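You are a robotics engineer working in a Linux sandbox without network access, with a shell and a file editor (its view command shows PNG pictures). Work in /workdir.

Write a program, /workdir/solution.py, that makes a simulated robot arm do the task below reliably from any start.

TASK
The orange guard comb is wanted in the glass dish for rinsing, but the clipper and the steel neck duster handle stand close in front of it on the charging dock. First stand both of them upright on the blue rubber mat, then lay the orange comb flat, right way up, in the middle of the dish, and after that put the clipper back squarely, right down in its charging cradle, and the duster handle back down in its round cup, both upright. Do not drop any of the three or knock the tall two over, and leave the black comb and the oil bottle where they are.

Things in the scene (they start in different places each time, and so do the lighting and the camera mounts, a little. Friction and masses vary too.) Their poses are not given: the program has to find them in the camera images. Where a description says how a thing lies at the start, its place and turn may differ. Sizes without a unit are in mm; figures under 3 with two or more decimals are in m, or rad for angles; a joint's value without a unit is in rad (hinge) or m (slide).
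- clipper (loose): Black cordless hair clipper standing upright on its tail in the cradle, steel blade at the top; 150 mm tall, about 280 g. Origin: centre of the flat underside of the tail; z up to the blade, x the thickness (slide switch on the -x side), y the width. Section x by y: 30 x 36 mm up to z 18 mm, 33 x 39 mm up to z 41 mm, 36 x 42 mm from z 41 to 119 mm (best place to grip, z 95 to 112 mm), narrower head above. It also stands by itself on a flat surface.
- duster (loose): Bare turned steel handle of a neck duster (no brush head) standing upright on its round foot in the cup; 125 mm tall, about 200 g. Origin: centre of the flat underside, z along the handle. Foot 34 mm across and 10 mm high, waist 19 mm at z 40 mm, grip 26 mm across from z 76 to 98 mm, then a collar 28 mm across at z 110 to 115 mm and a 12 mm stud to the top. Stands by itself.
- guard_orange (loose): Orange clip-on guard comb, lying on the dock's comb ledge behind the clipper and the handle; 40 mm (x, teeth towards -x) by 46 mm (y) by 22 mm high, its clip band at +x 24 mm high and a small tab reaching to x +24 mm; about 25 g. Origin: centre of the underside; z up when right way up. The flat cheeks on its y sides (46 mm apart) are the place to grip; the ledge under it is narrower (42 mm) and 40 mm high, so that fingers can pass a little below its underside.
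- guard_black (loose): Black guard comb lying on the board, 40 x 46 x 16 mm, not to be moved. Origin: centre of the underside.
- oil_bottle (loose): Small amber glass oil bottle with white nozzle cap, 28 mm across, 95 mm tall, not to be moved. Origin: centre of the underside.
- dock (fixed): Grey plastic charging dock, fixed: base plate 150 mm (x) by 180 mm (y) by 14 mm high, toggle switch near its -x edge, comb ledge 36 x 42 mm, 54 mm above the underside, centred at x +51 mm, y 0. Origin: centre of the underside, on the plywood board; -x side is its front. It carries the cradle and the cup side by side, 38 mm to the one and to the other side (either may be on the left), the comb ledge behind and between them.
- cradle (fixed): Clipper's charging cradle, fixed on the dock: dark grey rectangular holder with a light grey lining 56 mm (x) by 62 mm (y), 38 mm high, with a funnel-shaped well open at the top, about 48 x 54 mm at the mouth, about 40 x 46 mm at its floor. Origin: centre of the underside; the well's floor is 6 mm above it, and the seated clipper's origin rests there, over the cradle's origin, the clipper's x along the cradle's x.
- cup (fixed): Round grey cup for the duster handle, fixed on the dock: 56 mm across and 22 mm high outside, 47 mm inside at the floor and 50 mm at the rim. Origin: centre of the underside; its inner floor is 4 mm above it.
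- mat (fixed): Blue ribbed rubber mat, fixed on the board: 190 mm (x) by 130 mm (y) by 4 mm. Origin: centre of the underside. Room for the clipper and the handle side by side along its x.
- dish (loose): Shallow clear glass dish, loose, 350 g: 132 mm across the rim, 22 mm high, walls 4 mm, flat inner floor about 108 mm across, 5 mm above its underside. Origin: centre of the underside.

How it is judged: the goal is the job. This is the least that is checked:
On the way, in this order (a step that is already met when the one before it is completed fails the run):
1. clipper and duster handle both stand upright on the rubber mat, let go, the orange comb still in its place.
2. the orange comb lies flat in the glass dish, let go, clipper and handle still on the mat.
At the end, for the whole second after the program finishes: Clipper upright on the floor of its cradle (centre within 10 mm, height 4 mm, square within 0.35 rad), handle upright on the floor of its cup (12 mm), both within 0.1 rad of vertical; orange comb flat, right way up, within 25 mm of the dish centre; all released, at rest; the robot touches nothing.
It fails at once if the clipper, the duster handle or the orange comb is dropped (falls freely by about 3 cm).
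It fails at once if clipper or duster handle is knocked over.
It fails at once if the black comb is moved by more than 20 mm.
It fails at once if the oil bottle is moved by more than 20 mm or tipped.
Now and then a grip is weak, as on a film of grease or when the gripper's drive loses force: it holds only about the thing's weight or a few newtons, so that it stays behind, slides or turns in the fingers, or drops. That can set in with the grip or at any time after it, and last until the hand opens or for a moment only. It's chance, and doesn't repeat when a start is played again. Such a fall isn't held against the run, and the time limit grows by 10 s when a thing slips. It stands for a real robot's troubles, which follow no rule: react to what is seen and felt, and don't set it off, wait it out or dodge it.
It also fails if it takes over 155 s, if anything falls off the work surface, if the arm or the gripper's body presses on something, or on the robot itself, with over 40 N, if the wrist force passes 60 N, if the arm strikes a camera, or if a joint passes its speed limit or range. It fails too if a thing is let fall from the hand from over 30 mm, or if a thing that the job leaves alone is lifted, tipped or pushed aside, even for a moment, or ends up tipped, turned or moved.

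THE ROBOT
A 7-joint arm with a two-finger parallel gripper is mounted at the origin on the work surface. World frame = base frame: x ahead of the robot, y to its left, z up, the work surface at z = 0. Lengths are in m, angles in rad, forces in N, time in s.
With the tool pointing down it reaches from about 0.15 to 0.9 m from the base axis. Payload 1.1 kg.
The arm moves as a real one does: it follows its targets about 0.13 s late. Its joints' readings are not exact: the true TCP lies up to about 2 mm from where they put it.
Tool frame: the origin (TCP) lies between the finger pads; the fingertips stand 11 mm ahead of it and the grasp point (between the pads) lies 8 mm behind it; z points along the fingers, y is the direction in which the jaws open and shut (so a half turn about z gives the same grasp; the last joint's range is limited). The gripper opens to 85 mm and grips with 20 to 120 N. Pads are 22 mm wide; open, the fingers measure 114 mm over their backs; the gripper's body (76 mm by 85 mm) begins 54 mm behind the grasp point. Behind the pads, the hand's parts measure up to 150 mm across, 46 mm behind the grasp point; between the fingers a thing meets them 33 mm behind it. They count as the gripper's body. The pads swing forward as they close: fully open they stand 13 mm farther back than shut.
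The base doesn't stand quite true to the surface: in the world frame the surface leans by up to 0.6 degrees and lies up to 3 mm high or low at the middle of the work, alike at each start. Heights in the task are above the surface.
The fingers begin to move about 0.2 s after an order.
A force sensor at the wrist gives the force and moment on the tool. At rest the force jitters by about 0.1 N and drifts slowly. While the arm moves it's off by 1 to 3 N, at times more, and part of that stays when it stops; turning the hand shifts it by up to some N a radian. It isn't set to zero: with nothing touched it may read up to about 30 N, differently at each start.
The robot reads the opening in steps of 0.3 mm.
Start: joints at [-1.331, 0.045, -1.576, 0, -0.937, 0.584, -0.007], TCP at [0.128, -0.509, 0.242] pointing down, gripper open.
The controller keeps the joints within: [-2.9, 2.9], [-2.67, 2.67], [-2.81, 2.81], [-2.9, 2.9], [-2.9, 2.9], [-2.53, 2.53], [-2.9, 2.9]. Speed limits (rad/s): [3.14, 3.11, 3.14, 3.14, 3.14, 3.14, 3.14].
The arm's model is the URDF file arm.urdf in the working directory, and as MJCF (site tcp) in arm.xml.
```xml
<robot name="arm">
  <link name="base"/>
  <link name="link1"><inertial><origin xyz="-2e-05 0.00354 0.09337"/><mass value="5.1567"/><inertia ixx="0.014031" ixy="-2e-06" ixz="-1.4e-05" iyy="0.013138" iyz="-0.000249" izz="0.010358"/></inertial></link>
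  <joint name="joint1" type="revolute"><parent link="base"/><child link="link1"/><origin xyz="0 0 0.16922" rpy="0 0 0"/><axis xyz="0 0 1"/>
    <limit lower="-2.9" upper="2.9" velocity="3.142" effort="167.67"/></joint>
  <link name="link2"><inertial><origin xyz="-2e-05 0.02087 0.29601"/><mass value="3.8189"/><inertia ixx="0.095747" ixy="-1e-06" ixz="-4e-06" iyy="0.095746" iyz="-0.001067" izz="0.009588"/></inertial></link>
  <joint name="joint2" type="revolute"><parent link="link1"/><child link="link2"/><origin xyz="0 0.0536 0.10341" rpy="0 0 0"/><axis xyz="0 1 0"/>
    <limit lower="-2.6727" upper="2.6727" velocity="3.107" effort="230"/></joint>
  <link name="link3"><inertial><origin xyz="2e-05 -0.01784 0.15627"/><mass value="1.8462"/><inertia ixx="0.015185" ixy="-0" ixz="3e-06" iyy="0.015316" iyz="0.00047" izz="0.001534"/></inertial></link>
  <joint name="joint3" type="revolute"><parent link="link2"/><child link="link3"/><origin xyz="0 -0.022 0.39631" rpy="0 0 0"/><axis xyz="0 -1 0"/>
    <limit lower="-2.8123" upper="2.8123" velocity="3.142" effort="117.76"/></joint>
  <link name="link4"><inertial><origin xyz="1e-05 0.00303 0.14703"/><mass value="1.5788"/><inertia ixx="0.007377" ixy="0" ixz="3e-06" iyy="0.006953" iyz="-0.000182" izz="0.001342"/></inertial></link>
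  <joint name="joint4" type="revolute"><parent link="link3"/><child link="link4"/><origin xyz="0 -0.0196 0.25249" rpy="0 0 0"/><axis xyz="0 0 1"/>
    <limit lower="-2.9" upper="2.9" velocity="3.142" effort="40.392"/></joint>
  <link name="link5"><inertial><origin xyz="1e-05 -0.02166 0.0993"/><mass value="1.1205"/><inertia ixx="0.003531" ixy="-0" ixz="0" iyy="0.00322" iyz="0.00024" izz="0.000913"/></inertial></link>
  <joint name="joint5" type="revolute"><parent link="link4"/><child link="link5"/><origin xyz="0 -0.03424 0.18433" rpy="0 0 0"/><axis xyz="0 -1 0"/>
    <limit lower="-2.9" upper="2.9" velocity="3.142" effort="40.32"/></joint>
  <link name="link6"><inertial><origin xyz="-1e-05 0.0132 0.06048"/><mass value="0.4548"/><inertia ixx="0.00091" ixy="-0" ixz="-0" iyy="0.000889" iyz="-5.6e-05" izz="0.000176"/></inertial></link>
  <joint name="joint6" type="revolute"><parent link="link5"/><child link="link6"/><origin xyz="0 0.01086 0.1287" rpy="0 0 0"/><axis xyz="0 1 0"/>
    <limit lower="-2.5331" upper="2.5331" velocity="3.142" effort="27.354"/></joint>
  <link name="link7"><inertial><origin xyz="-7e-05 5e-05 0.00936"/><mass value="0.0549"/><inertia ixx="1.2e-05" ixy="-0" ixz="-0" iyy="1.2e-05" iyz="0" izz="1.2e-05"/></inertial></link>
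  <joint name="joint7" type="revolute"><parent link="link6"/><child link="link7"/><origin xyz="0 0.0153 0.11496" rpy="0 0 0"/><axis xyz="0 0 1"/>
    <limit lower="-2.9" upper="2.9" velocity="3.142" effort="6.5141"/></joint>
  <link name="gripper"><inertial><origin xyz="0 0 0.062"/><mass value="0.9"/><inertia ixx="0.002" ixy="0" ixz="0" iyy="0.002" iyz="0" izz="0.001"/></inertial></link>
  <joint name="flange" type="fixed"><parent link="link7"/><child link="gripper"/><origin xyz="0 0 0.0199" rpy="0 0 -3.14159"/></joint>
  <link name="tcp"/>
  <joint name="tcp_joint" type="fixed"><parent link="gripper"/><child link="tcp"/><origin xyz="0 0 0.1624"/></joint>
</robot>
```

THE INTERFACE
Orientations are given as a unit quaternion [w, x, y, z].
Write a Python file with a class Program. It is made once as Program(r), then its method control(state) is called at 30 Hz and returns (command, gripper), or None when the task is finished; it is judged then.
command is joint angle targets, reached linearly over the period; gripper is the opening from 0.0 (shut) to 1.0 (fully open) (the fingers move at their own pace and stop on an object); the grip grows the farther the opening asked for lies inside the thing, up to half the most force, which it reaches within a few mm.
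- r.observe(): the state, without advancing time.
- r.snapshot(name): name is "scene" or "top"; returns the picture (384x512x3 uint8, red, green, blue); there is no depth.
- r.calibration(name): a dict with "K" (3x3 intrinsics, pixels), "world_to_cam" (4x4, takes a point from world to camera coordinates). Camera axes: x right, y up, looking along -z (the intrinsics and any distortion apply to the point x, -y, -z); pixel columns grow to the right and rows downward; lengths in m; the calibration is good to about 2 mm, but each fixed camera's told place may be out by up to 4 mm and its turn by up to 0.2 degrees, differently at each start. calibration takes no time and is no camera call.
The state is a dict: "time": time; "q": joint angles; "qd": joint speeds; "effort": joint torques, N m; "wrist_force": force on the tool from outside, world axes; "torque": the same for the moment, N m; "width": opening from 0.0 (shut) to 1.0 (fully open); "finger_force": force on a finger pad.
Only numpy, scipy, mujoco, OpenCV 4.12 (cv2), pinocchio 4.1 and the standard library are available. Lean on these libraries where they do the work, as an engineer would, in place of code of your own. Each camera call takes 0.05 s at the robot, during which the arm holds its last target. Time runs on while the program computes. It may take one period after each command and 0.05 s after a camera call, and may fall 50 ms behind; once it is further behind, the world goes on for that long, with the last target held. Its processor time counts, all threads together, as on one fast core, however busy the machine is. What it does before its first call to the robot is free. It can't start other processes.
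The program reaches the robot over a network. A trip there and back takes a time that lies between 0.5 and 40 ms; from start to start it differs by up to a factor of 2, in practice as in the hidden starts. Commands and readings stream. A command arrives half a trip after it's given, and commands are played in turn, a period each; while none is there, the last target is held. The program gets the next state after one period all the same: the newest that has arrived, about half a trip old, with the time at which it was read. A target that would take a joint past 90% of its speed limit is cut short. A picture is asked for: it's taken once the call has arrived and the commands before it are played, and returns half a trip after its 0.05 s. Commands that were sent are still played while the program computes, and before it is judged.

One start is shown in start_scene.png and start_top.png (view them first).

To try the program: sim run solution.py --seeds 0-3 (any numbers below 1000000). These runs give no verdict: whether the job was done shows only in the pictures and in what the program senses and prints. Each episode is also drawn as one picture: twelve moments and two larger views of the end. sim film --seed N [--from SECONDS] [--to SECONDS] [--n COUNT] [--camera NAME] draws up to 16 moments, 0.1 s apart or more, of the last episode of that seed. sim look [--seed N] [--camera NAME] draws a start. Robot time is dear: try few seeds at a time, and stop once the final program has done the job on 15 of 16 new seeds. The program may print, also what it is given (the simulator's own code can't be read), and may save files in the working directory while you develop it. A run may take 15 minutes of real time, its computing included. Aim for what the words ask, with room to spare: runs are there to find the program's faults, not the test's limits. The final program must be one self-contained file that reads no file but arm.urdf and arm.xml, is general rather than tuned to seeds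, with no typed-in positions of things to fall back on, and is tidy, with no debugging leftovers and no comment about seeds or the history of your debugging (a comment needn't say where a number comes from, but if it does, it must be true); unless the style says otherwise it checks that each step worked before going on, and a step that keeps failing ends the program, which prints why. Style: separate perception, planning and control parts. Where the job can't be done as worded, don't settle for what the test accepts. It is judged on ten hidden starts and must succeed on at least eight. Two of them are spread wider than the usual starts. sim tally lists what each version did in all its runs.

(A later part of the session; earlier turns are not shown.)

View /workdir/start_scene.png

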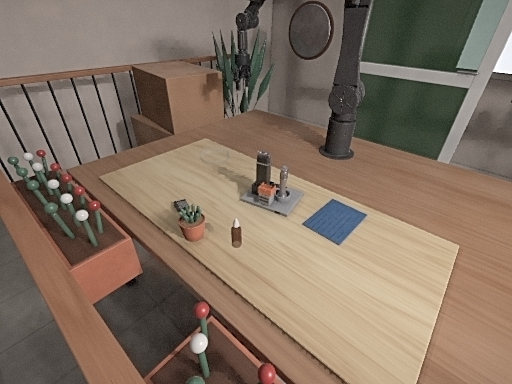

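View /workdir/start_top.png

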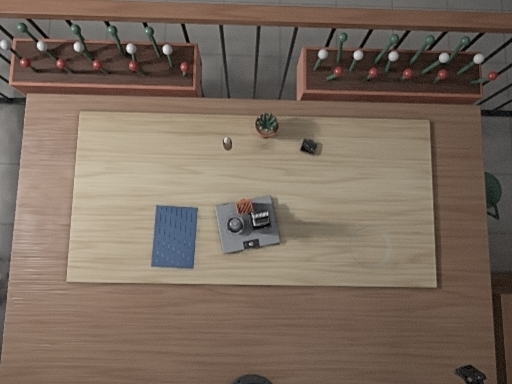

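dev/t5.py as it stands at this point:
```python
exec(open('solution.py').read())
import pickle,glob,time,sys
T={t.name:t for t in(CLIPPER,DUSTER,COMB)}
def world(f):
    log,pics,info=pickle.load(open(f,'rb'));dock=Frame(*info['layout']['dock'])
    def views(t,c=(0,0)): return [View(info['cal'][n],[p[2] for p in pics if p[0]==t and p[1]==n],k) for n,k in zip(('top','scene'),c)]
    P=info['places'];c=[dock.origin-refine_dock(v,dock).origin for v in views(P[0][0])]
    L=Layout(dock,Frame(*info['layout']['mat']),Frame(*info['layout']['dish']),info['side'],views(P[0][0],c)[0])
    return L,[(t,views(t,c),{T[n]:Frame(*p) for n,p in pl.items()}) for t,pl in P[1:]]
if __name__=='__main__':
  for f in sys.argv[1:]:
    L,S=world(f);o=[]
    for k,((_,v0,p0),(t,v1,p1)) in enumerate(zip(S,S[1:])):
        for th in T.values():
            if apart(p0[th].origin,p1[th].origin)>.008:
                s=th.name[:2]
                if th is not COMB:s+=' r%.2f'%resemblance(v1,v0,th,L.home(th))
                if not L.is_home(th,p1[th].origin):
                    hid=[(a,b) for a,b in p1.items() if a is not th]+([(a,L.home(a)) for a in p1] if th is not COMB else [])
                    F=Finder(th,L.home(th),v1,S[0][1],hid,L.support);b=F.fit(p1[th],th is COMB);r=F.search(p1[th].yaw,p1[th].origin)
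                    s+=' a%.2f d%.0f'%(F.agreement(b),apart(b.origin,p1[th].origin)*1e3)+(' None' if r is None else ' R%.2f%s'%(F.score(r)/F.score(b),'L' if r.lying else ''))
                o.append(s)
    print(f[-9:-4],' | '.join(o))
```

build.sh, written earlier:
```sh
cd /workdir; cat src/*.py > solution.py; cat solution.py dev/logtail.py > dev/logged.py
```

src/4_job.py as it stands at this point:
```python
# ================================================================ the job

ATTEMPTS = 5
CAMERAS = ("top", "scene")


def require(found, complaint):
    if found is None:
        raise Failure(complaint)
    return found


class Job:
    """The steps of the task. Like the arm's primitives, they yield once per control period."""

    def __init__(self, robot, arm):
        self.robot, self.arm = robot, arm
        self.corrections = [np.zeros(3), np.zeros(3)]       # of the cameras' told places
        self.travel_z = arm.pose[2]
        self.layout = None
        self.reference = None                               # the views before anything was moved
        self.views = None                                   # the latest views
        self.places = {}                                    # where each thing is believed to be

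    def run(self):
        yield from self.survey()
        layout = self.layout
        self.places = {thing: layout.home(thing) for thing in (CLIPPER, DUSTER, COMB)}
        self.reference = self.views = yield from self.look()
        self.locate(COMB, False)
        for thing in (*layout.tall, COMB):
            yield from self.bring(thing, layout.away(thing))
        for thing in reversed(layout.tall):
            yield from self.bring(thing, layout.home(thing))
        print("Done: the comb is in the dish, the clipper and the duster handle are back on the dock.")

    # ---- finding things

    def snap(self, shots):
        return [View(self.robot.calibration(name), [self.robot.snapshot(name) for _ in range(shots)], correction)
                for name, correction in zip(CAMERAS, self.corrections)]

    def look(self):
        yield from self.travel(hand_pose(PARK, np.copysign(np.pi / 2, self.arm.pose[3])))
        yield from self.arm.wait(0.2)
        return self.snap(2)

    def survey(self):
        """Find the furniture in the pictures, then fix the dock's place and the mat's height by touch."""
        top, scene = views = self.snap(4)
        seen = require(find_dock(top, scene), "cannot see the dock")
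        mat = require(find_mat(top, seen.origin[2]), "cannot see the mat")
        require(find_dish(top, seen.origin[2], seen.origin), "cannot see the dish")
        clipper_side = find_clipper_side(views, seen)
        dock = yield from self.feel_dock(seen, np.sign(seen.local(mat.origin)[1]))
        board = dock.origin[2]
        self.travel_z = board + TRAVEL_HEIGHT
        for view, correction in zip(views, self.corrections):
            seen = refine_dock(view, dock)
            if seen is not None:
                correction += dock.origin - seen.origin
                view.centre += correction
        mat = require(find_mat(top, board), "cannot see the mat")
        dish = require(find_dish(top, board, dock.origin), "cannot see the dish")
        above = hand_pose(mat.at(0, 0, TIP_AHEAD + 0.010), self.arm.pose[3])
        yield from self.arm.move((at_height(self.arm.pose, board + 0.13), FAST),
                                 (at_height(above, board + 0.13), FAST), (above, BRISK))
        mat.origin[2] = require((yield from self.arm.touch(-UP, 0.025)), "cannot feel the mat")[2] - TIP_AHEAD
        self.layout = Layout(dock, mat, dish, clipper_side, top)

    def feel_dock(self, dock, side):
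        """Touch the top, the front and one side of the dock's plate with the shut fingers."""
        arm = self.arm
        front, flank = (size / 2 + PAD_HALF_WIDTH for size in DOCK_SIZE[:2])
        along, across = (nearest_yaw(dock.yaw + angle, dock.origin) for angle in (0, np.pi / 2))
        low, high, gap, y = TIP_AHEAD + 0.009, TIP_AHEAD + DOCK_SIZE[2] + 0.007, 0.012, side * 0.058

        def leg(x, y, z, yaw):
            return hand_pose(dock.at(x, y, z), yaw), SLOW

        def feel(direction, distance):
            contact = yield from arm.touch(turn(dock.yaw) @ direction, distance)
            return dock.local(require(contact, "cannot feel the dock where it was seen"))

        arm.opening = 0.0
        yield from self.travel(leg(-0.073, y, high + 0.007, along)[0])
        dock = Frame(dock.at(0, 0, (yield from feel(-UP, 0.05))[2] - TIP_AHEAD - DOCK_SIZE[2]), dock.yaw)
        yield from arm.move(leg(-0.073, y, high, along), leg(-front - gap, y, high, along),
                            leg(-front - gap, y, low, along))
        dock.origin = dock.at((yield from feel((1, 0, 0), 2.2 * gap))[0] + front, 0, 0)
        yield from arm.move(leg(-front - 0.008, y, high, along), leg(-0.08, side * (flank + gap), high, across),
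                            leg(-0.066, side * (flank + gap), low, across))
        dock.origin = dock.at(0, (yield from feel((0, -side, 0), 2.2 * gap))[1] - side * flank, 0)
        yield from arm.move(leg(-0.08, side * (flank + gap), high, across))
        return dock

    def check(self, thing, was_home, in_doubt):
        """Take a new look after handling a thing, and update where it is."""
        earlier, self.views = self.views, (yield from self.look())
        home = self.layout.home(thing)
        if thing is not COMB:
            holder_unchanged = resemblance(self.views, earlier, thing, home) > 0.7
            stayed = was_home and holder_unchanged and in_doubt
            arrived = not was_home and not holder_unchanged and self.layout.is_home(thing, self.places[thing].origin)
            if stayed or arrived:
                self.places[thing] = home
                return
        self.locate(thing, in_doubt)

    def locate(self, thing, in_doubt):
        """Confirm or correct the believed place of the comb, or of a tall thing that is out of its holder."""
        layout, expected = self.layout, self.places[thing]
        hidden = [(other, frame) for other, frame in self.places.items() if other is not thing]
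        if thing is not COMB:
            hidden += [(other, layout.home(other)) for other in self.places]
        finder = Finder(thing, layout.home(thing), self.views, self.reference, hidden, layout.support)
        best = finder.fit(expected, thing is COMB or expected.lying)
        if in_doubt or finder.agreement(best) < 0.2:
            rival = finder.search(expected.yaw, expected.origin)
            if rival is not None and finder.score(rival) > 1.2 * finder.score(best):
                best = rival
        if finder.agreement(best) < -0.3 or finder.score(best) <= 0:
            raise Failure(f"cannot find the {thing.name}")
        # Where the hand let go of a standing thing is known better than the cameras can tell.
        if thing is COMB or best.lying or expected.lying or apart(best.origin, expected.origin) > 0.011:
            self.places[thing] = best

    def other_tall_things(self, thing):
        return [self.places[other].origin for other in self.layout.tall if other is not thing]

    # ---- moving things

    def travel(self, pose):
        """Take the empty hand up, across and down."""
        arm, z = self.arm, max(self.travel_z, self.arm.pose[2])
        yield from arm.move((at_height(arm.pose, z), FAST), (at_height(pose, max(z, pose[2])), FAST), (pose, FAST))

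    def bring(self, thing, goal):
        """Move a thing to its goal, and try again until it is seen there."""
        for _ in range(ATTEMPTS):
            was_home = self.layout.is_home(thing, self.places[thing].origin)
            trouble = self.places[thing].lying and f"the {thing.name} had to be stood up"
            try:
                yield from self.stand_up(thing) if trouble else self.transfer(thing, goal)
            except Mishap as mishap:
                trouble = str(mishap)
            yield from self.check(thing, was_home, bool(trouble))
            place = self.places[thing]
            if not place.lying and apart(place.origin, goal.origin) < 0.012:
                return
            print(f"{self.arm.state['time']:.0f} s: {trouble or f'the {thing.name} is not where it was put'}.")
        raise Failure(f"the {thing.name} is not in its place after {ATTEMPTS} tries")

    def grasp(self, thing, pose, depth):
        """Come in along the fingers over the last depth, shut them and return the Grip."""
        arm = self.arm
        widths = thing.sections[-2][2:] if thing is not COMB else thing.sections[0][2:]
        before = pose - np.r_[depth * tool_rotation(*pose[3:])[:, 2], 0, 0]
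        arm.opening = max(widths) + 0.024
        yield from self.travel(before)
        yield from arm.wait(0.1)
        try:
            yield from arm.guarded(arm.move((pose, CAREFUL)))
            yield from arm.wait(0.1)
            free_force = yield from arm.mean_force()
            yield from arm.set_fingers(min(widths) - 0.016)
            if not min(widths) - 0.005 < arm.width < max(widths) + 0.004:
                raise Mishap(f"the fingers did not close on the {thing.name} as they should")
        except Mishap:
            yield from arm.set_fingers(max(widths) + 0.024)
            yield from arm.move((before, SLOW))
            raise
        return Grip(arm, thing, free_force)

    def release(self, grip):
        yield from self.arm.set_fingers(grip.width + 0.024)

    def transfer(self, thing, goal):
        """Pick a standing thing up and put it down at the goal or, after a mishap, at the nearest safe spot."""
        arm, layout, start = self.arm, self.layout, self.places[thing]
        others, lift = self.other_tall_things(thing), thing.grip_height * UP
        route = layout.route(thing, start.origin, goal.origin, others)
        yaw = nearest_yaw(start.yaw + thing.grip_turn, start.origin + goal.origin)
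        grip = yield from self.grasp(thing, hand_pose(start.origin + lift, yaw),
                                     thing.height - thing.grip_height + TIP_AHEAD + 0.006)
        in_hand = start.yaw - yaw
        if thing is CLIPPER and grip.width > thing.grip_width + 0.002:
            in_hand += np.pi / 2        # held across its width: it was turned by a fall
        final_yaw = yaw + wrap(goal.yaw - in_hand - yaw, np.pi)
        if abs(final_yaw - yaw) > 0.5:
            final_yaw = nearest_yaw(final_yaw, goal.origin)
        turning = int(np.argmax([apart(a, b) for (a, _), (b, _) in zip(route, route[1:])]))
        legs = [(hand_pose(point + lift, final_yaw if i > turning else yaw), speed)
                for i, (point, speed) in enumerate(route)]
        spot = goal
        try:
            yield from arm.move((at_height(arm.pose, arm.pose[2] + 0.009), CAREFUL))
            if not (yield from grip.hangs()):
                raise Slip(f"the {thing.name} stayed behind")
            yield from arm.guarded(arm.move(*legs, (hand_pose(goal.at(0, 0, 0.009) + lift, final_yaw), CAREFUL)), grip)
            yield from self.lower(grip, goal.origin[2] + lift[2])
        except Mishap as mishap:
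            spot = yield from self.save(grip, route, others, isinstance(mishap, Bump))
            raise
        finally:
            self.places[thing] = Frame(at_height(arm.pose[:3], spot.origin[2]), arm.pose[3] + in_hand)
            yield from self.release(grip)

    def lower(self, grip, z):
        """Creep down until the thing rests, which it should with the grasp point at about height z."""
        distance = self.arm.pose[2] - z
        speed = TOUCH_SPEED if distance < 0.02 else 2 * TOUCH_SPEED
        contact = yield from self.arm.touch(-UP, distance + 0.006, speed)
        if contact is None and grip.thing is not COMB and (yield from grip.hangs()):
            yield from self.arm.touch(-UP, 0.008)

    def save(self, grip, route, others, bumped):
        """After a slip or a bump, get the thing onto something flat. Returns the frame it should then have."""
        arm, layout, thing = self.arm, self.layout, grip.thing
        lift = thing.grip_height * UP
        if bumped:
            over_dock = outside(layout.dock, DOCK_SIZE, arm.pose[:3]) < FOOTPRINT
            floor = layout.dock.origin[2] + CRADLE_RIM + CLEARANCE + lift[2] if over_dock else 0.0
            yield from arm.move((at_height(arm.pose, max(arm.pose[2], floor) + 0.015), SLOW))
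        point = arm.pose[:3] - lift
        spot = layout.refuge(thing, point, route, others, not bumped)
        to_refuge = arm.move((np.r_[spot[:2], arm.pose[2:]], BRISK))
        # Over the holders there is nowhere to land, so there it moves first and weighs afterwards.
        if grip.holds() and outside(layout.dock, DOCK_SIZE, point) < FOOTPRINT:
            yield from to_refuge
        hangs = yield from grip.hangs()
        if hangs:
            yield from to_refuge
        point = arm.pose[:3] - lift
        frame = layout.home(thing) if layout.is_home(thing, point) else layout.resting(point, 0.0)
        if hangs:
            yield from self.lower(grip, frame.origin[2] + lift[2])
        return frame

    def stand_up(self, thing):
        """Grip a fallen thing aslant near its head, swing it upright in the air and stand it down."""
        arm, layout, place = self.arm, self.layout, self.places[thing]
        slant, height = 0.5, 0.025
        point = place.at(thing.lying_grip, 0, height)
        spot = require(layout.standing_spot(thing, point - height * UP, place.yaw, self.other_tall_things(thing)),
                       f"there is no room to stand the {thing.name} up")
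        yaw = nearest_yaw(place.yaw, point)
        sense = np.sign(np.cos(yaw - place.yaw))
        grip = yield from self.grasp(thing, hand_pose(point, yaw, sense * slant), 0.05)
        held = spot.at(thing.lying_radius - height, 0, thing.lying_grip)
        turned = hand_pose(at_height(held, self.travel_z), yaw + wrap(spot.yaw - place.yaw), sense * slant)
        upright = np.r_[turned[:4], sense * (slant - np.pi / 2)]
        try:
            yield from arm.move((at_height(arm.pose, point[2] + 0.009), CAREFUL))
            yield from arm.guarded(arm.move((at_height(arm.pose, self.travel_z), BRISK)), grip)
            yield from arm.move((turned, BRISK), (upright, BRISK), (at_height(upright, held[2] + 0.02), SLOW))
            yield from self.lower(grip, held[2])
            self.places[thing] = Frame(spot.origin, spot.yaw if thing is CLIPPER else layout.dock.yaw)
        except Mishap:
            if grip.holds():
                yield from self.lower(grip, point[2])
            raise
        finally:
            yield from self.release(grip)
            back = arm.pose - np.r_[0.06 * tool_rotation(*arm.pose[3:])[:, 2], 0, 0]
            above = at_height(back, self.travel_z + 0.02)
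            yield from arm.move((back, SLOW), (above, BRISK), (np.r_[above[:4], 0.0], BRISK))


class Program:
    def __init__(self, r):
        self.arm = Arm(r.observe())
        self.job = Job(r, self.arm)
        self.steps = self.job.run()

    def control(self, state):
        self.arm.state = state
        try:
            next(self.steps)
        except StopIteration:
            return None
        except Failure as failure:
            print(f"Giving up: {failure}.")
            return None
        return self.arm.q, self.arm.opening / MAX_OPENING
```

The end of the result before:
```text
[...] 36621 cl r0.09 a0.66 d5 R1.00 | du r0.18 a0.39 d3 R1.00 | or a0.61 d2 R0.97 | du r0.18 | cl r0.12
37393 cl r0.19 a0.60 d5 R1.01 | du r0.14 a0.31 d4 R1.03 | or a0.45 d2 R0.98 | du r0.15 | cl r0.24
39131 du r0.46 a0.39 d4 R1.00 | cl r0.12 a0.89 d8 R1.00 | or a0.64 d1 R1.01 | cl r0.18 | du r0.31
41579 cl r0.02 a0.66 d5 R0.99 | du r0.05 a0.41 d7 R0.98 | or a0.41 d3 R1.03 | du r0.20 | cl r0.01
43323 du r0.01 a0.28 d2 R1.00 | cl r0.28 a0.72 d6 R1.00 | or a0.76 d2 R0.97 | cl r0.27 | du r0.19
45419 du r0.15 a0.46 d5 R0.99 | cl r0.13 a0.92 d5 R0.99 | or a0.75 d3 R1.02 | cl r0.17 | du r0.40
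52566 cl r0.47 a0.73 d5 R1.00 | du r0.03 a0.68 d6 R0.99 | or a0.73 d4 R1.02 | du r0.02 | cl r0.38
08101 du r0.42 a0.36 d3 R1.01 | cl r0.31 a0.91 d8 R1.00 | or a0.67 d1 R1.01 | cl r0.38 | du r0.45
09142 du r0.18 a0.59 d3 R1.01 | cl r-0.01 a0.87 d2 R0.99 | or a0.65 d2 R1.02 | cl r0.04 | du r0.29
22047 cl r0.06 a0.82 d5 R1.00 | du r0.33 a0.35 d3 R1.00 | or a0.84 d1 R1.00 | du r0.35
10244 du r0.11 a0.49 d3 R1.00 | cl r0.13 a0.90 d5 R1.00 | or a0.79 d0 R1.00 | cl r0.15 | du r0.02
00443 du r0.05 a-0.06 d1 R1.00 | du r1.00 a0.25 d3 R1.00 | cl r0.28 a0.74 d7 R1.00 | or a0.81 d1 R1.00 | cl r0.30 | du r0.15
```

```bash
cd /workdir; sed -i 's/finder.agreement(best) < -0.3/finder.agreement(best) < -0.5/' src/4_job.py; sh dev/build.sh
cat > dev/inject.py <<'E'

_L=Program
class Program(_L):
    def __init__(s,r):
        super().__init__(r);s.loose=None;s.todo=list(PLAN);s.n=0
    def control(s,st):
        out=super().control(st)
        if out is None:return None
        tag=s.log[-1][0];a=s.arm;L=s.job.layout
        if s.loose is not None:
            if a.opening>s.loose:s.loose=None
            else:
                if s.fall and a.state['time']>s.t0+.9: return out
                return out[0],s.loose/MAX_OPENING
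        elif s.todo and tag.startswith('transfer'):
            loc=s.steps.gi_yieldfrom.gi_frame.f_locals;th=loc['thing'];back=L.is_home(th,loc['goal'].origin)
            name,b,when=s.todo[0];p=a.point;d=outside(L.dock,DOCK_SIZE,p)
            if th.name.startswith(name) and b==back:
                carry=tag.startswith('transfer.guarded');z=p[2]-th.grip_height-L.dock.origin[2]
                go={'grasp':tag=='transfer.move','low':carry and (.05<d<.07 if not back else .10<d<.13),'high':carry and z>.04 and d>-.025,'lift':carry and z>.035 and not back,'over':carry and z>.04 and -.02>d>-.04}[when]
                if go:
                    s.todo.pop(0);s.loose=a.width+(.004 if when=='high' else .0022);s.fall=when=='high';s.t0=st['time'];print('inject',name,when,'%.1f'%st['time'])
        return out
E
mk(){ (cat dev/logged.py; echo "PLAN=$2"; cat dev/inject.py) > dev/$1.py; }
mk i1 "[('cl',False,'low'),('du',False,'lift'),('cl',True,'grasp')]"
mk i2 "[('cl',False,'high')]"
mk i3 "[('du',False,'high'),('or',False,'high')]"
(sim run dev/i1.py --seeds 6 > /tmp/o1 &  sim run dev/i2.py --seeds 11 >/tmp/o2 & sim run dev/i3.py --seeds 2 > /tmp/o3; wait); cat /tmp/o[123]
```

```text
seed 6: ran (104.32 s, 1.73 s of it while the program computed)
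  peaks (forces smoothed over 0.04 s; joint_speed as a share of its limit): {'wrist_N': 13.66, 'joint_speed': 0.36}
  printed:
    /workdir/data/r_2172556706.pkl
    inject cl low 26.1
    30 s: the clipper slipped.
    42 s: the clipper slipped.
    inject du lift 60.5
    66 s: the duster handle slipped.
    76 s: the fingers did not close on the duster handle as they should.
    85 s: the fingers did not close on the duster handle as they should.
    94 s: the fingers did not close on the duster handle as they should.
    103 s: the fingers did not close on the duster handle as they should.
    Giving up: the duster handle is not in its place after 5 tries.
seed 6 drawn, picture: /workdir/pics/film_39_6.png
1 run
seed 11: ran (117.43 s, 1.14 s of it while the program computed)
  peaks (forces smoothed over 0.04 s; joint_speed as a share of its limit): {'wrist_N': 27.92, 'joint_speed': 0.57}
  printed:
    /workdir/data/r_2172552451.pkl
    inject cl high 24.8
    28 s: the clipper slipped.
    47 s: the clipper had to be stood up.
    Done: the comb is in the dish, the clipper and the duster handle are back on the dock.
seed 11 drawn, picture: /workdir/pics/film_38_11.png
1 run
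seed 2: ran (138.4 s, 1.3 s of it while the program computed)
  peaks (forces smoothed over 0.04 s; joint_speed as a share of its limit): {'wrist_N': 15.21, 'joint_speed': 0.59}
  printed:
    /workdir/data/r_2172552223.pkl
    inject du high 25.8
    30 s: the duster handle slipped.
    56 s: the clipper slipped.
    inject or high 77.2
    82 s: the orange comb slipped.
    122 s: the duster handle stayed behind.
    Done: the comb is in the dish, the clipper and the duster handle are back on the dock.
seed 2 drawn, picture: /workdir/pics/film_40_2.png
1 run
```

View /workdir/pics/film_39_6.png

View /workdir/pics/film_38_11.png

```bash
cd /workdir; cat > dev/tw.py <<'E'
import pickle,sys,numpy as np
log,pics,info=pickle.load(open(sys.argv[1],'rb'));k=int(sys.argv[2]);T=[float(x) for x in sys.argv[3:]]
for a,b in zip(T[::2],T[1::2]):
  print('--')
  for i,(tag,st,pose,pt,op) in enumerate(log):
    if a<=st['time']<=b and i%k==0:print(tag[-22:],'%.2f'%st['time'],(pt*1e3).round(0),(st['wrist_force']-log[0][1]['wrist_force']).round(1),'w %.1f/%.0f ff %.0f'%(st['width']*85,op*1e3,st['finger_force']))
E
python dev/tw.py data/r_2172556706.pkl 3 26 27.2 36.5 39.5 60.2 64; python dev/tw.py data/r_2172552223.pkl 3 50 53 117 119.5; python dev/t5.py data/r_217255*
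```

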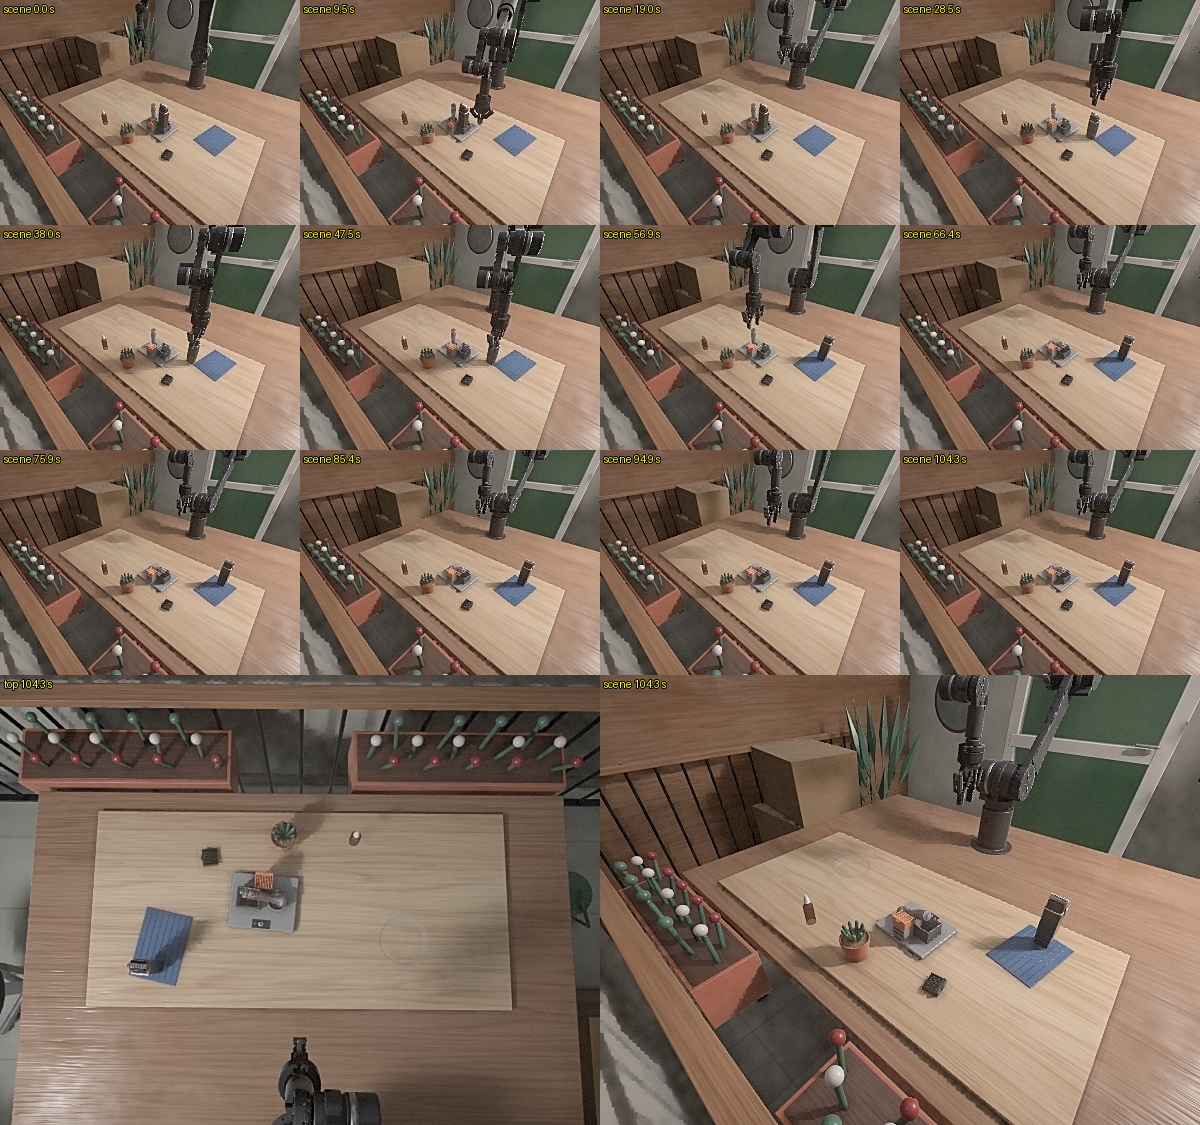

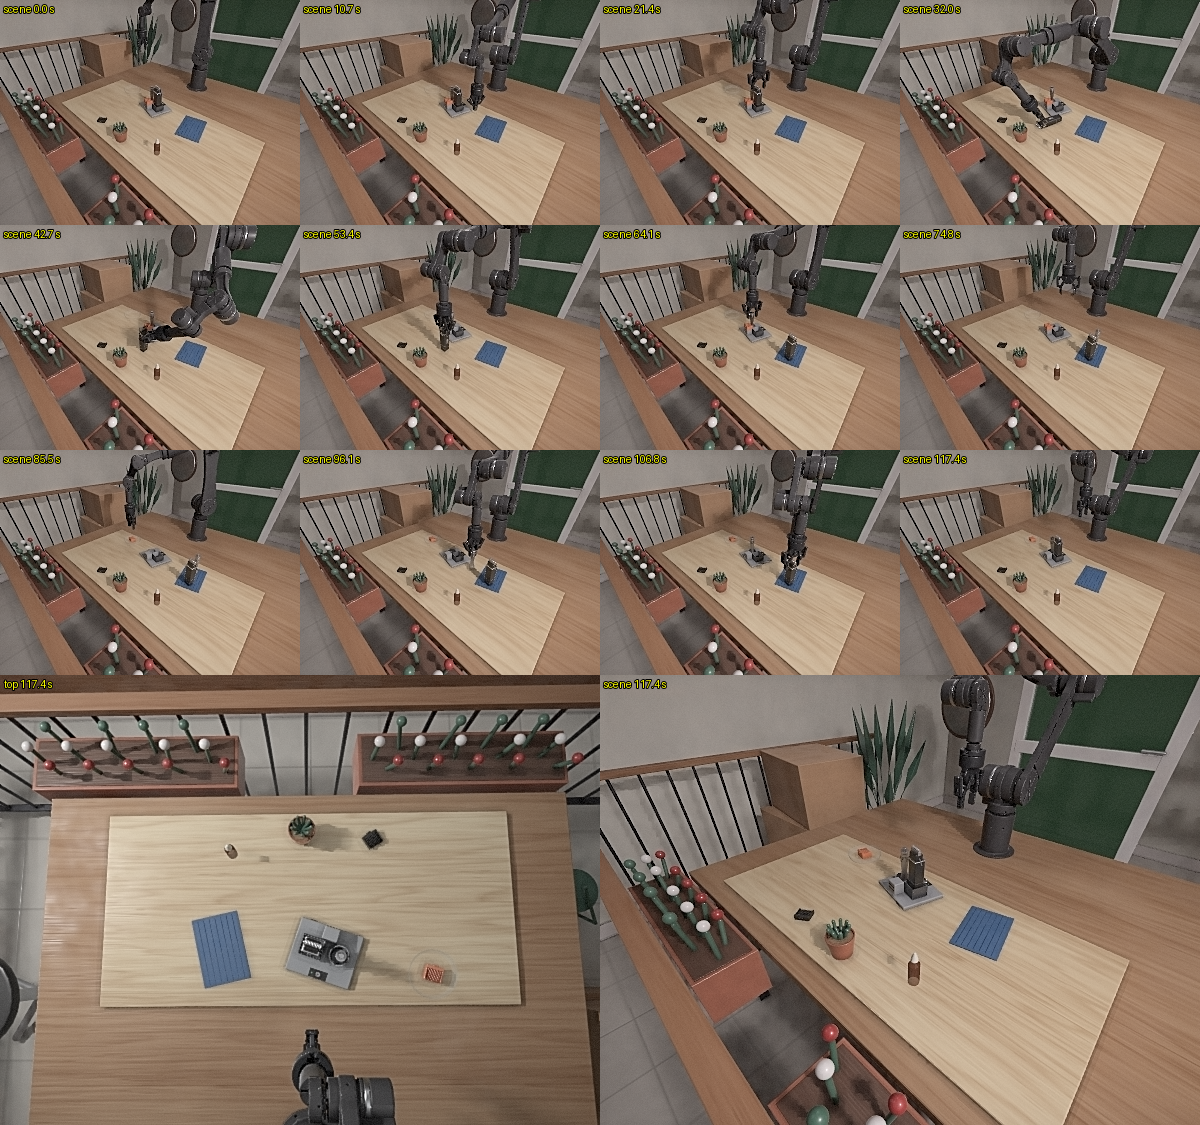

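```text
--
transfer.guarded 26.05 [621. 238. 144.] [-0.8 -0.9 -2.1] w 34.6/20 ff 59
transfer.guarded 26.15 [610. 248. 145.] [-0.9 -1.5 -2.2] w 34.6/20 ff 59
transfer.guarded 26.25 [600. 258. 146.] [ 0.1 -1.4 -2.1] w 34.6/20 ff 59
ansfer.save.hangs.wait 26.35 [589. 267. 146.] [-0.7 -0.8 -3.2] w 36.2/20 ff 7
ansfer.save.hangs.wait 26.45 [581. 274. 147.] [-2.3 -0.3 -0.7] w 36.9/20 ff 1
.save.hangs.mean_force 26.55 [580. 274. 147.] [-0.7 -1.2  0.4] w 36.9/20 ff 0
.save.hangs.mean_force 26.65 [581. 274. 147.] [-0.7 -0.6 -0.2] w 36.9/20 ff 0
er.release.set_fingers 26.75 [582. 273. 147.] [-0.3 -0.7  0.1] w 36.9/24 ff 0
er.release.set_fingers 26.85 [582. 273. 147.] [-0.7 -0.7  0.4] w 36.9/30 ff 0
er.release.set_fingers 26.95 [582. 273. 147.] [-0.4 -0.6  0.2] w 36.9/36 ff 0
er.release.set_fingers 27.05 [582. 272. 146.] [-0.5 -1.1  0.6] w 36.9/42 ff 0
er.release.set_fingers 27.15 [582. 272. 146.] [-0.4 -1.1  0.4] w 36.9/48 ff 0
--
.save.hangs.mean_force 36.57 [573. 284. 149.] [-1.  -0.9 -2.4] w 34.3/20 ff 67
.save.hangs.mean_force 36.67 [573. 284. 149.] [-0.9 -1.1 -2.2] w 34.3/20 ff 67
transfer.save.move 36.77 [573. 283. 149.] [-0.6 -0.9 -2.1] w 34.3/20 ff 67
transfer.save.move 36.87 [573. 282. 149.] [-1.1 -0.8 -2.6] w 34.3/20 ff 67
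transfer.save.move 36.97 [575. 279. 147.] [-1.3 -0.4 -2.3] w 34.3/20 ff 67
.save.lower.touch.wait 37.07 [578. 274. 145.] [-1.2 -1.7 -2. ] w 34.3/20 ff 67
.save.lower.touch.wait 37.17 [581. 272. 145.] [-0.9 -1.3 -2. ] w 34.3/20 ff 67
lower.touch.mean_force 37.27 [582. 272. 146.] [-1.  -1.2 -2.5] w 34.3/20 ff 67
nsfer.save.lower.touch 37.37 [582. 272. 146.] [-0.7 -1.3 -2.7] w 34.3/20 ff 67
nsfer.save.lower.touch 37.47 [582. 272. 146.] [-0.8 -1.4 -2.5] w 34.3/20 ff 67
nsfer.save.lower.touch 37.57 [582. 272. 146.] [-1.2 -1.1 -2.4] w 34.3/20 ff 67
nsfer.save.lower.touch 37.67 [583. 272. 145.] [-1.2 -1.  -2.2] w 34.3/20 ff 67
nsfer.save.lower.touch 37.77 [583. 272. 145.] [-1.2 -1.4 -2.5] w 34.3/20 ff 67
nsfer.save.lower.touch 37.87 [583. 273. 144.] [-0.7 -1.3 -2.3] w 34.3/20 ff 67
nsfer.save.lower.touch 37.97 [584. 273. 143.] [-0.7 -1.  -1.8] w 34.3/20 ff 67
nsfer.save.lower.touch 38.07 [583. 273. 141.] [-0.8 -1.  -1.9] w 34.3/20 ff 67
nsfer.save.lower.touch 38.17 [583. 272. 140.] [-0.8 -1.  -2.4] w 34.3/20 ff 67
nsfer.save.lower.touch 38.27 [583. 272. 138.] [-1.  -1.3 -2.7] w 34.3/20 ff 67
nsfer.save.lower.touch 38.37 [583. 272. 137.] [-1.1 -1.3 -2. ] w 34.3/20 ff 67
nsfer.save.lower.touch 38.47 [583. 272. 136.] [-1.1 -0.9 -1.8] w 34.3/20 ff 67
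nsfer.save.lower.touch 38.57 [583. 272. 135.] [-1.1 -1.  -2.1] w 34.3/20 ff 67
nsfer.save.lower.touch 38.67 [583. 272. 134.] [-0.9 -1.1 -2.1] w 34.3/20 ff 67
er.release.set_fingers 38.77 [583. 272. 134.] [-1.8 -1.7  5.1] w 34.3/26 ff 68
er.release.set_fingers 38.87 [583. 272. 134.] [-1.8 -1.8  4.9] w 34.3/32 ff 68
er.release.set_fingers 38.97 [583. 272. 134.] [-2.  -1.6  4.9] w 34.3/38 ff 68
er.release.set_fingers 39.07 [583. 272. 134.] [-2.  -1.7  4.9] w 34.3/44 ff 68
er.release.set_fingers 39.17 [583. 272. 133.] [-1.3 -0.8 -2.5] w 35.6/50 ff 9
er.release.set_fingers 39.27 [583. 272. 133.] [-1.1 -1.2  0.1] w 41.5/56 ff 0
lease.set_fingers.wait 39.37 [583. 272. 133.] [-1.  -1.2  0.2] w 47.3/59 ff 0
lease.set_fingers.wait 39.47 [583. 272. 133.] [-1.1 -1.2  0.2] w 53.5/59 ff 0
--
transfer.guarded 60.27 [631.  60. 133.] [-0.9 -0.9 -1.7] w 24.8/10 ff 59
transfer.guarded 60.38 [631.  60. 135.] [-0.5 -1.1 -2.8] w 24.8/10 ff 59
transfer.guarded 60.48 [630.  60. 141.] [-1.  -0.8 -2.8] w 24.8/10 ff 59
transfer.guarded 60.58 [631.  60. 156.] [-1.1 -1.  -1.8] w 24.8/10 ff 59
transfer.guarded 60.67 [633.  60. 168.] [-1.  -1.1 -0.7] w 24.8/10 ff 59
transfer.save.move 60.77 [633.  64. 172.] [-1.  -1.9 -1.9] w 26.4/10 ff 6
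transfer.save.move 60.88 [633.  74. 174.] [-0.9  1.2 -1.3] w 27.1/10 ff 3
transfer.save.move 60.98 [633.  73. 174.] [-0.8 -0.  -2.2] w 27.1/10 ff 3
ansfer.save.hangs.wait 61.08 [633.  67. 174.] [-0.6 -1.6 -1.9] w 27.1/10 ff 3
ansfer.save.hangs.wait 61.17 [633.  62. 173.] [-0.5 -1.4 -1.8] w 27.1/10 ff 3
.save.hangs.mean_force 61.27 [632.  60. 172.] [-0.8 -1.2 -1.5] w 27.1/10 ff 3
.save.hangs.mean_force 61.38 [632.  60. 171.] [-1.2 -1.2 -1.6] w 27.1/10 ff 3
.save.lower.touch.wait 61.48 [632.  60. 171.] [-1.2 -0.5 -1.6] w 27.1/10 ff 3
.save.lower.touch.wait 61.58 [631.  60. 171.] [-1.2 -0.5 -1.5] w 27.1/10 ff 3
lower.touch.mean_force 61.67 [631.  60. 171.] [-1.1 -0.7 -1.8] w 27.1/10 ff 3
nsfer.save.lower.touch 61.77 [631.  60. 171.] [-1.1 -0.9 -1.4] w 27.1/10 ff 3
nsfer.save.lower.touch 61.88 [631.  60. 170.] [-1.2 -0.7 -1.7] w 27.1/10 ff 3
nsfer.save.lower.touch 61.98 [631.  60. 170.] [-1.1 -0.4 -1.7] w 27.1/10 ff 3
nsfer.save.lower.touch 62.08 [631.  60. 168.] [-0.9 -0.7 -2. ] w 27.1/10 ff 3
nsfer.save.lower.touch 62.17 [631.  60. 167.] [-0.6 -1.5 -2. ] w 27.1/10 ff 3
nsfer.save.lower.touch 62.27 [631.  60. 164.] [-0.6 -1.1 -1.8] w 27.1/10 ff 3
nsfer.save.lower.touch 62.38 [631.  60. 161.] [-1.1 -0.6 -1.9] w 27.1/10 ff 3
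nsfer.save.lower.touch 62.48 [631.  60. 158.] [-1.1 -0.9 -1.6] w 27.1/10 ff 3
nsfer.save.lower.touch 62.58 [631.  60. 156.] [-0.7 -0.9 -1.7] w 27.1/10 ff 3
nsfer.save.lower.touch 62.67 [631.  60. 154.] [-0.4 -1.1 -1.7] w 27.1/10 ff 3
nsfer.save.lower.touch 62.77 [631.  60. 152.] [-0.5 -1.3 -1.8] w 27.1/10 ff 3
nsfer.save.lower.touch 62.88 [631.  60. 149.] [-1.  -1.  -1.8] w 27.1/10 ff 3
nsfer.save.lower.touch 62.98 [632.  60. 147.] [-0.5 -0.7 -1.3] w 27.1/10 ff 3
nsfer.save.lower.touch 63.08 [631.  60. 145.] [-0.9 -0.7 -1.6] w 27.1/10 ff 3
nsfer.save.lower.touch 63.17 [631.  60. 143.] [-0.9 -1.1 -1.9] w 27.1/10 ff 3
er.release.set_fingers 63.27 [632.  60. 141.] [-0.6 -0.3  2.7] w 27.1/12 ff 3
er.release.set_fingers 63.38 [633.  60. 140.] [-0.4 -0.1  3.9] w 27.1/18 ff 2
er.release.set_fingers 63.48 [633.  60. 140.] [-0.4 -0.   3.6] w 27.1/24 ff 2
er.release.set_fingers 63.58 [633.  60. 140.] [-0.3  0.   3.8] w 27.1/30 ff 2
er.release.set_fingers 63.67 [633.  60. 140.] [-0.4 -0.2  3.8] w 27.1/36 ff 2
er.release.set_fingers 63.77 [632.  60. 140.] [-0.9 -1.2 -0.4] w 27.7/42 ff 0
er.release.set_fingers 63.88 [632.  60. 140.] [-0.9 -1.1  0.3] w 33.6/48 ff 0
lease.set_fingers.wait 63.98 [632.  60. 140.] [-1.  -0.8 -0.2] w 39.5/49 ff 0
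--
transfer.save.move 50.07 [627. -40. 199.] [-0.8 -0.7 -4.1] w 34.3/20 ff 67
transfer.save.move 50.17 [630. -29. 199.] [ 0.5  1.8 -3.1] w 34.3/20 ff 67
transfer.save.move 50.27 [628. -35. 199.] [-0.5  1.5 -2.7] w 34.3/20 ff 67
transfer.save.move 50.37 [625. -50. 198.] [-0.2  0.7 -2.6] w 34.3/20 ff 67
transfer.save.move 50.47 [620. -69. 198.] [-0.5 -0.  -3.1] w 34.3/20 ff 67
ansfer.save.hangs.wait 50.57 [617. -82. 198.] [-0.5 -1.2 -2.8] w 34.3/20 ff 67
ansfer.save.hangs.wait 50.67 [616. -85. 198.] [-0.3 -0.4 -3.2] w 34.3/20 ff 67
.save.hangs.mean_force 50.77 [616. -85. 198.] [-0.2  0.2 -3.2] w 34.3/20 ff 67
.save.hangs.mean_force 50.87 [616. -85. 198.] [-0.2  0.3 -3.1] w 34.3/20 ff 67
.save.lower.touch.wait 50.97 [616. -85. 198.] [-0.2  0.3 -3.1] w 34.3/20 ff 67
lower.touch.mean_force 51.07 [616. -85. 198.] [-0.2  0.4 -3.1] w 34.3/20 ff 67
lower.touch.mean_force 51.17 [616. -85. 198.] [-0.3  0.4 -3. ] w 34.3/20 ff 67
nsfer.save.lower.touch 51.27 [616. -85. 198.] [-0.3  0.5 -3.3] w 34.3/20 ff 67
nsfer.save.lower.touch 51.37 [616. -85. 197.] [ 0.   0.4 -3.1] w 34.3/20 ff 67
nsfer.save.lower.touch 51.47 [615. -85. 196.] [ 0.   0.2 -2.5] w 34.3/20 ff 67
nsfer.save.lower.touch 51.57 [615. -84. 195.] [-0.3  0.2 -2.8] w 34.3/20 ff 67
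nsfer.save.lower.touch 51.67 [615. -84. 193.] [-0.6 -0.3 -2.3] w 34.3/20 ff 67
nsfer.save.lower.touch 51.77 [616. -84. 191.] [-0.5  0.2 -2.8] w 34.3/20 ff 67
nsfer.save.lower.touch 51.87 [616. -84. 188.] [-0.5  0.6 -2.9] w 34.3/20 ff 67
nsfer.save.lower.touch 51.97 [616. -85. 185.] [-0.4  0.4 -2.3] w 34.3/20 ff 67
nsfer.save.lower.touch 52.07 [616. -84. 182.] [ 0.2  0.4 -2.6] w 34.3/20 ff 67
nsfer.save.lower.touch 52.17 [616. -84. 180.] [ 0.1  0.7 -2.6] w 34.3/20 ff 67
nsfer.save.lower.touch 52.27 [616. -85. 178.] [ 0.   0.3 -2.9] w 34.3/20 ff 67
nsfer.save.lower.touch 52.37 [616. -85. 176.] [-0.3  0.2 -3.1] w 34.3/20 ff 67
nsfer.save.lower.touch 52.47 [616. -85. 173.] [-0.7  0.1 -2.9] w 34.3/20 ff 67
nsfer.save.lower.touch 52.57 [616. -85. 171.] [-0.5  0.1 -2.6] w 34.3/20 ff 67
nsfer.save.lower.touch 52.67 [616. -85. 169.] [-0.5  0.2 -3. ] w 34.3/20 ff 67
nsfer.save.lower.touch 52.77 [616. -85. 167.] [-0.7 -0.1 -2.9] w 34.3/20 ff 67
nsfer.save.lower.touch 52.87 [616. -85. 165.] [-0.7 -0.  -2.8] w 34.3/20 ff 67
nsfer.save.lower.touch 52.97 [616. -85. 162.] [-0.5 -0.  -2.7] w 34.3/20 ff 67
--
sfer.grasp.set_fingers 117.09 [493. 379. 109.] [-0.5  0.1 -0.1] w 38.5/24 ff 0
sfer.grasp.set_fingers 117.19 [493. 379. 109.] [-0.7  0.1 -0. ] w 32.6/18 ff 0
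sfer.grasp.set_fingers 117.29 [493. 379. 109.] [-1.7  0.7  1.5] w 26.4/12 ff 9
grasp.set_fingers.wait 117.39 [494. 379. 109.] [-1.  -0.   3.3] w 24.8/10 ff 59
grasp.set_fingers.wait 117.49 [494. 379. 109.] [-1.   0.1  3.2] w 24.8/10 ff 59
grasp.set_fingers.wait 117.59 [493. 379. 109.] [-0.7  0.2 -1.8] w 25.5/10 ff 24
transfer.move 117.69 [494. 379. 109.] [-0.5  0.2 -0.2] w 26.8/10 ff 6
transfer.move 117.79 [494. 379. 109.] [-0.5  0.2 -0.2] w 26.8/10 ff 6
transfer.move 117.89 [494. 379. 109.] [-0.6  0.3 -0.3] w 26.8/10 ff 6
transfer.move 117.99 [493. 378. 109.] [-0.1  0.7 -1.1] w 26.8/10 ff 6
transfer.hangs.wait 118.09 [493. 378. 112.] [-0.6  0.2 -1. ] w 27.1/10 ff 6
transfer.hangs.wait 118.19 [493. 378. 115.] [-1.2  0.1 -0.5] w 27.1/10 ff 6
nsfer.hangs.mean_force 118.29 [494. 379. 117.] [-0.7  0.3 -0.5] w 27.1/10 ff 6
nsfer.hangs.mean_force 118.39 [494. 379. 117.] [-0.7  0.1 -0.7] w 27.1/10 ff 6
ansfer.save.hangs.wait 118.49 [494. 379. 117.] [-0.6  0.2 -0.9] w 27.1/10 ff 6
ansfer.save.hangs.wait 118.59 [494. 379. 118.] [-0.6  0.2 -0.9] w 27.1/10 ff 6
.save.hangs.mean_force 118.69 [494. 379. 118.] [-0.5  0.1 -0.6] w 27.1/10 ff 6
er.release.set_fingers 118.79 [494. 379. 118.] [-0.4  0.2 -0.6] w 27.1/12 ff 6
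er.release.set_fingers 118.89 [494. 379. 118.] [-0.5  0.3 -0.7] w 27.1/18 ff 6
er.release.set_fingers 118.99 [494. 379. 118.] [-0.5  0.2 -0.7] w 27.1/24 ff 6
er.release.set_fingers 119.09 [494. 379. 118.] [-0.9  0.4  2. ] w 25.1/30 ff 59
er.release.set_fingers 119.19 [494. 379. 118.] [-0.2  0.3 -1.8] w 25.1/36 ff 59
er.release.set_fingers 119.29 [494. 379. 118.] [-0.3  0.1 -0.9] w 27.4/42 ff 0
er.release.set_fingers 119.39 [494. 379. 118.] [-0.3  0.2 -0.3] w 33.6/48 ff 0
lease.set_fingers.wait 119.49 [494. 379. 118.] [-0.2  0.3 -0.1] w 39.5/51 ff 0
52223 du r0.04 a0.08 d1 R0.99 | du r0.84 a0.23 d5 R1.00 | cl r0.44 a0.75 d4 R1.00 | or a0.74 d0 R1.00 | cl r0.49 | du r0.33
52451 cl r0.06 a0.77 d0 R1.00L | cl r1.00 a0.47 d9 R1.00 | cl r1.00 a0.84 d3 R1.00 | du r0.33 a0.32 d3 R1.00 | or a0.84 d0 R1.00 | du r0.37 | cl r0.10
56706 cl r0.39 a0.33 d1 R1.00 | cl r0.93 a0.73 d3 R1.00 | du r0.03 a0.83 d0 R0.96
```

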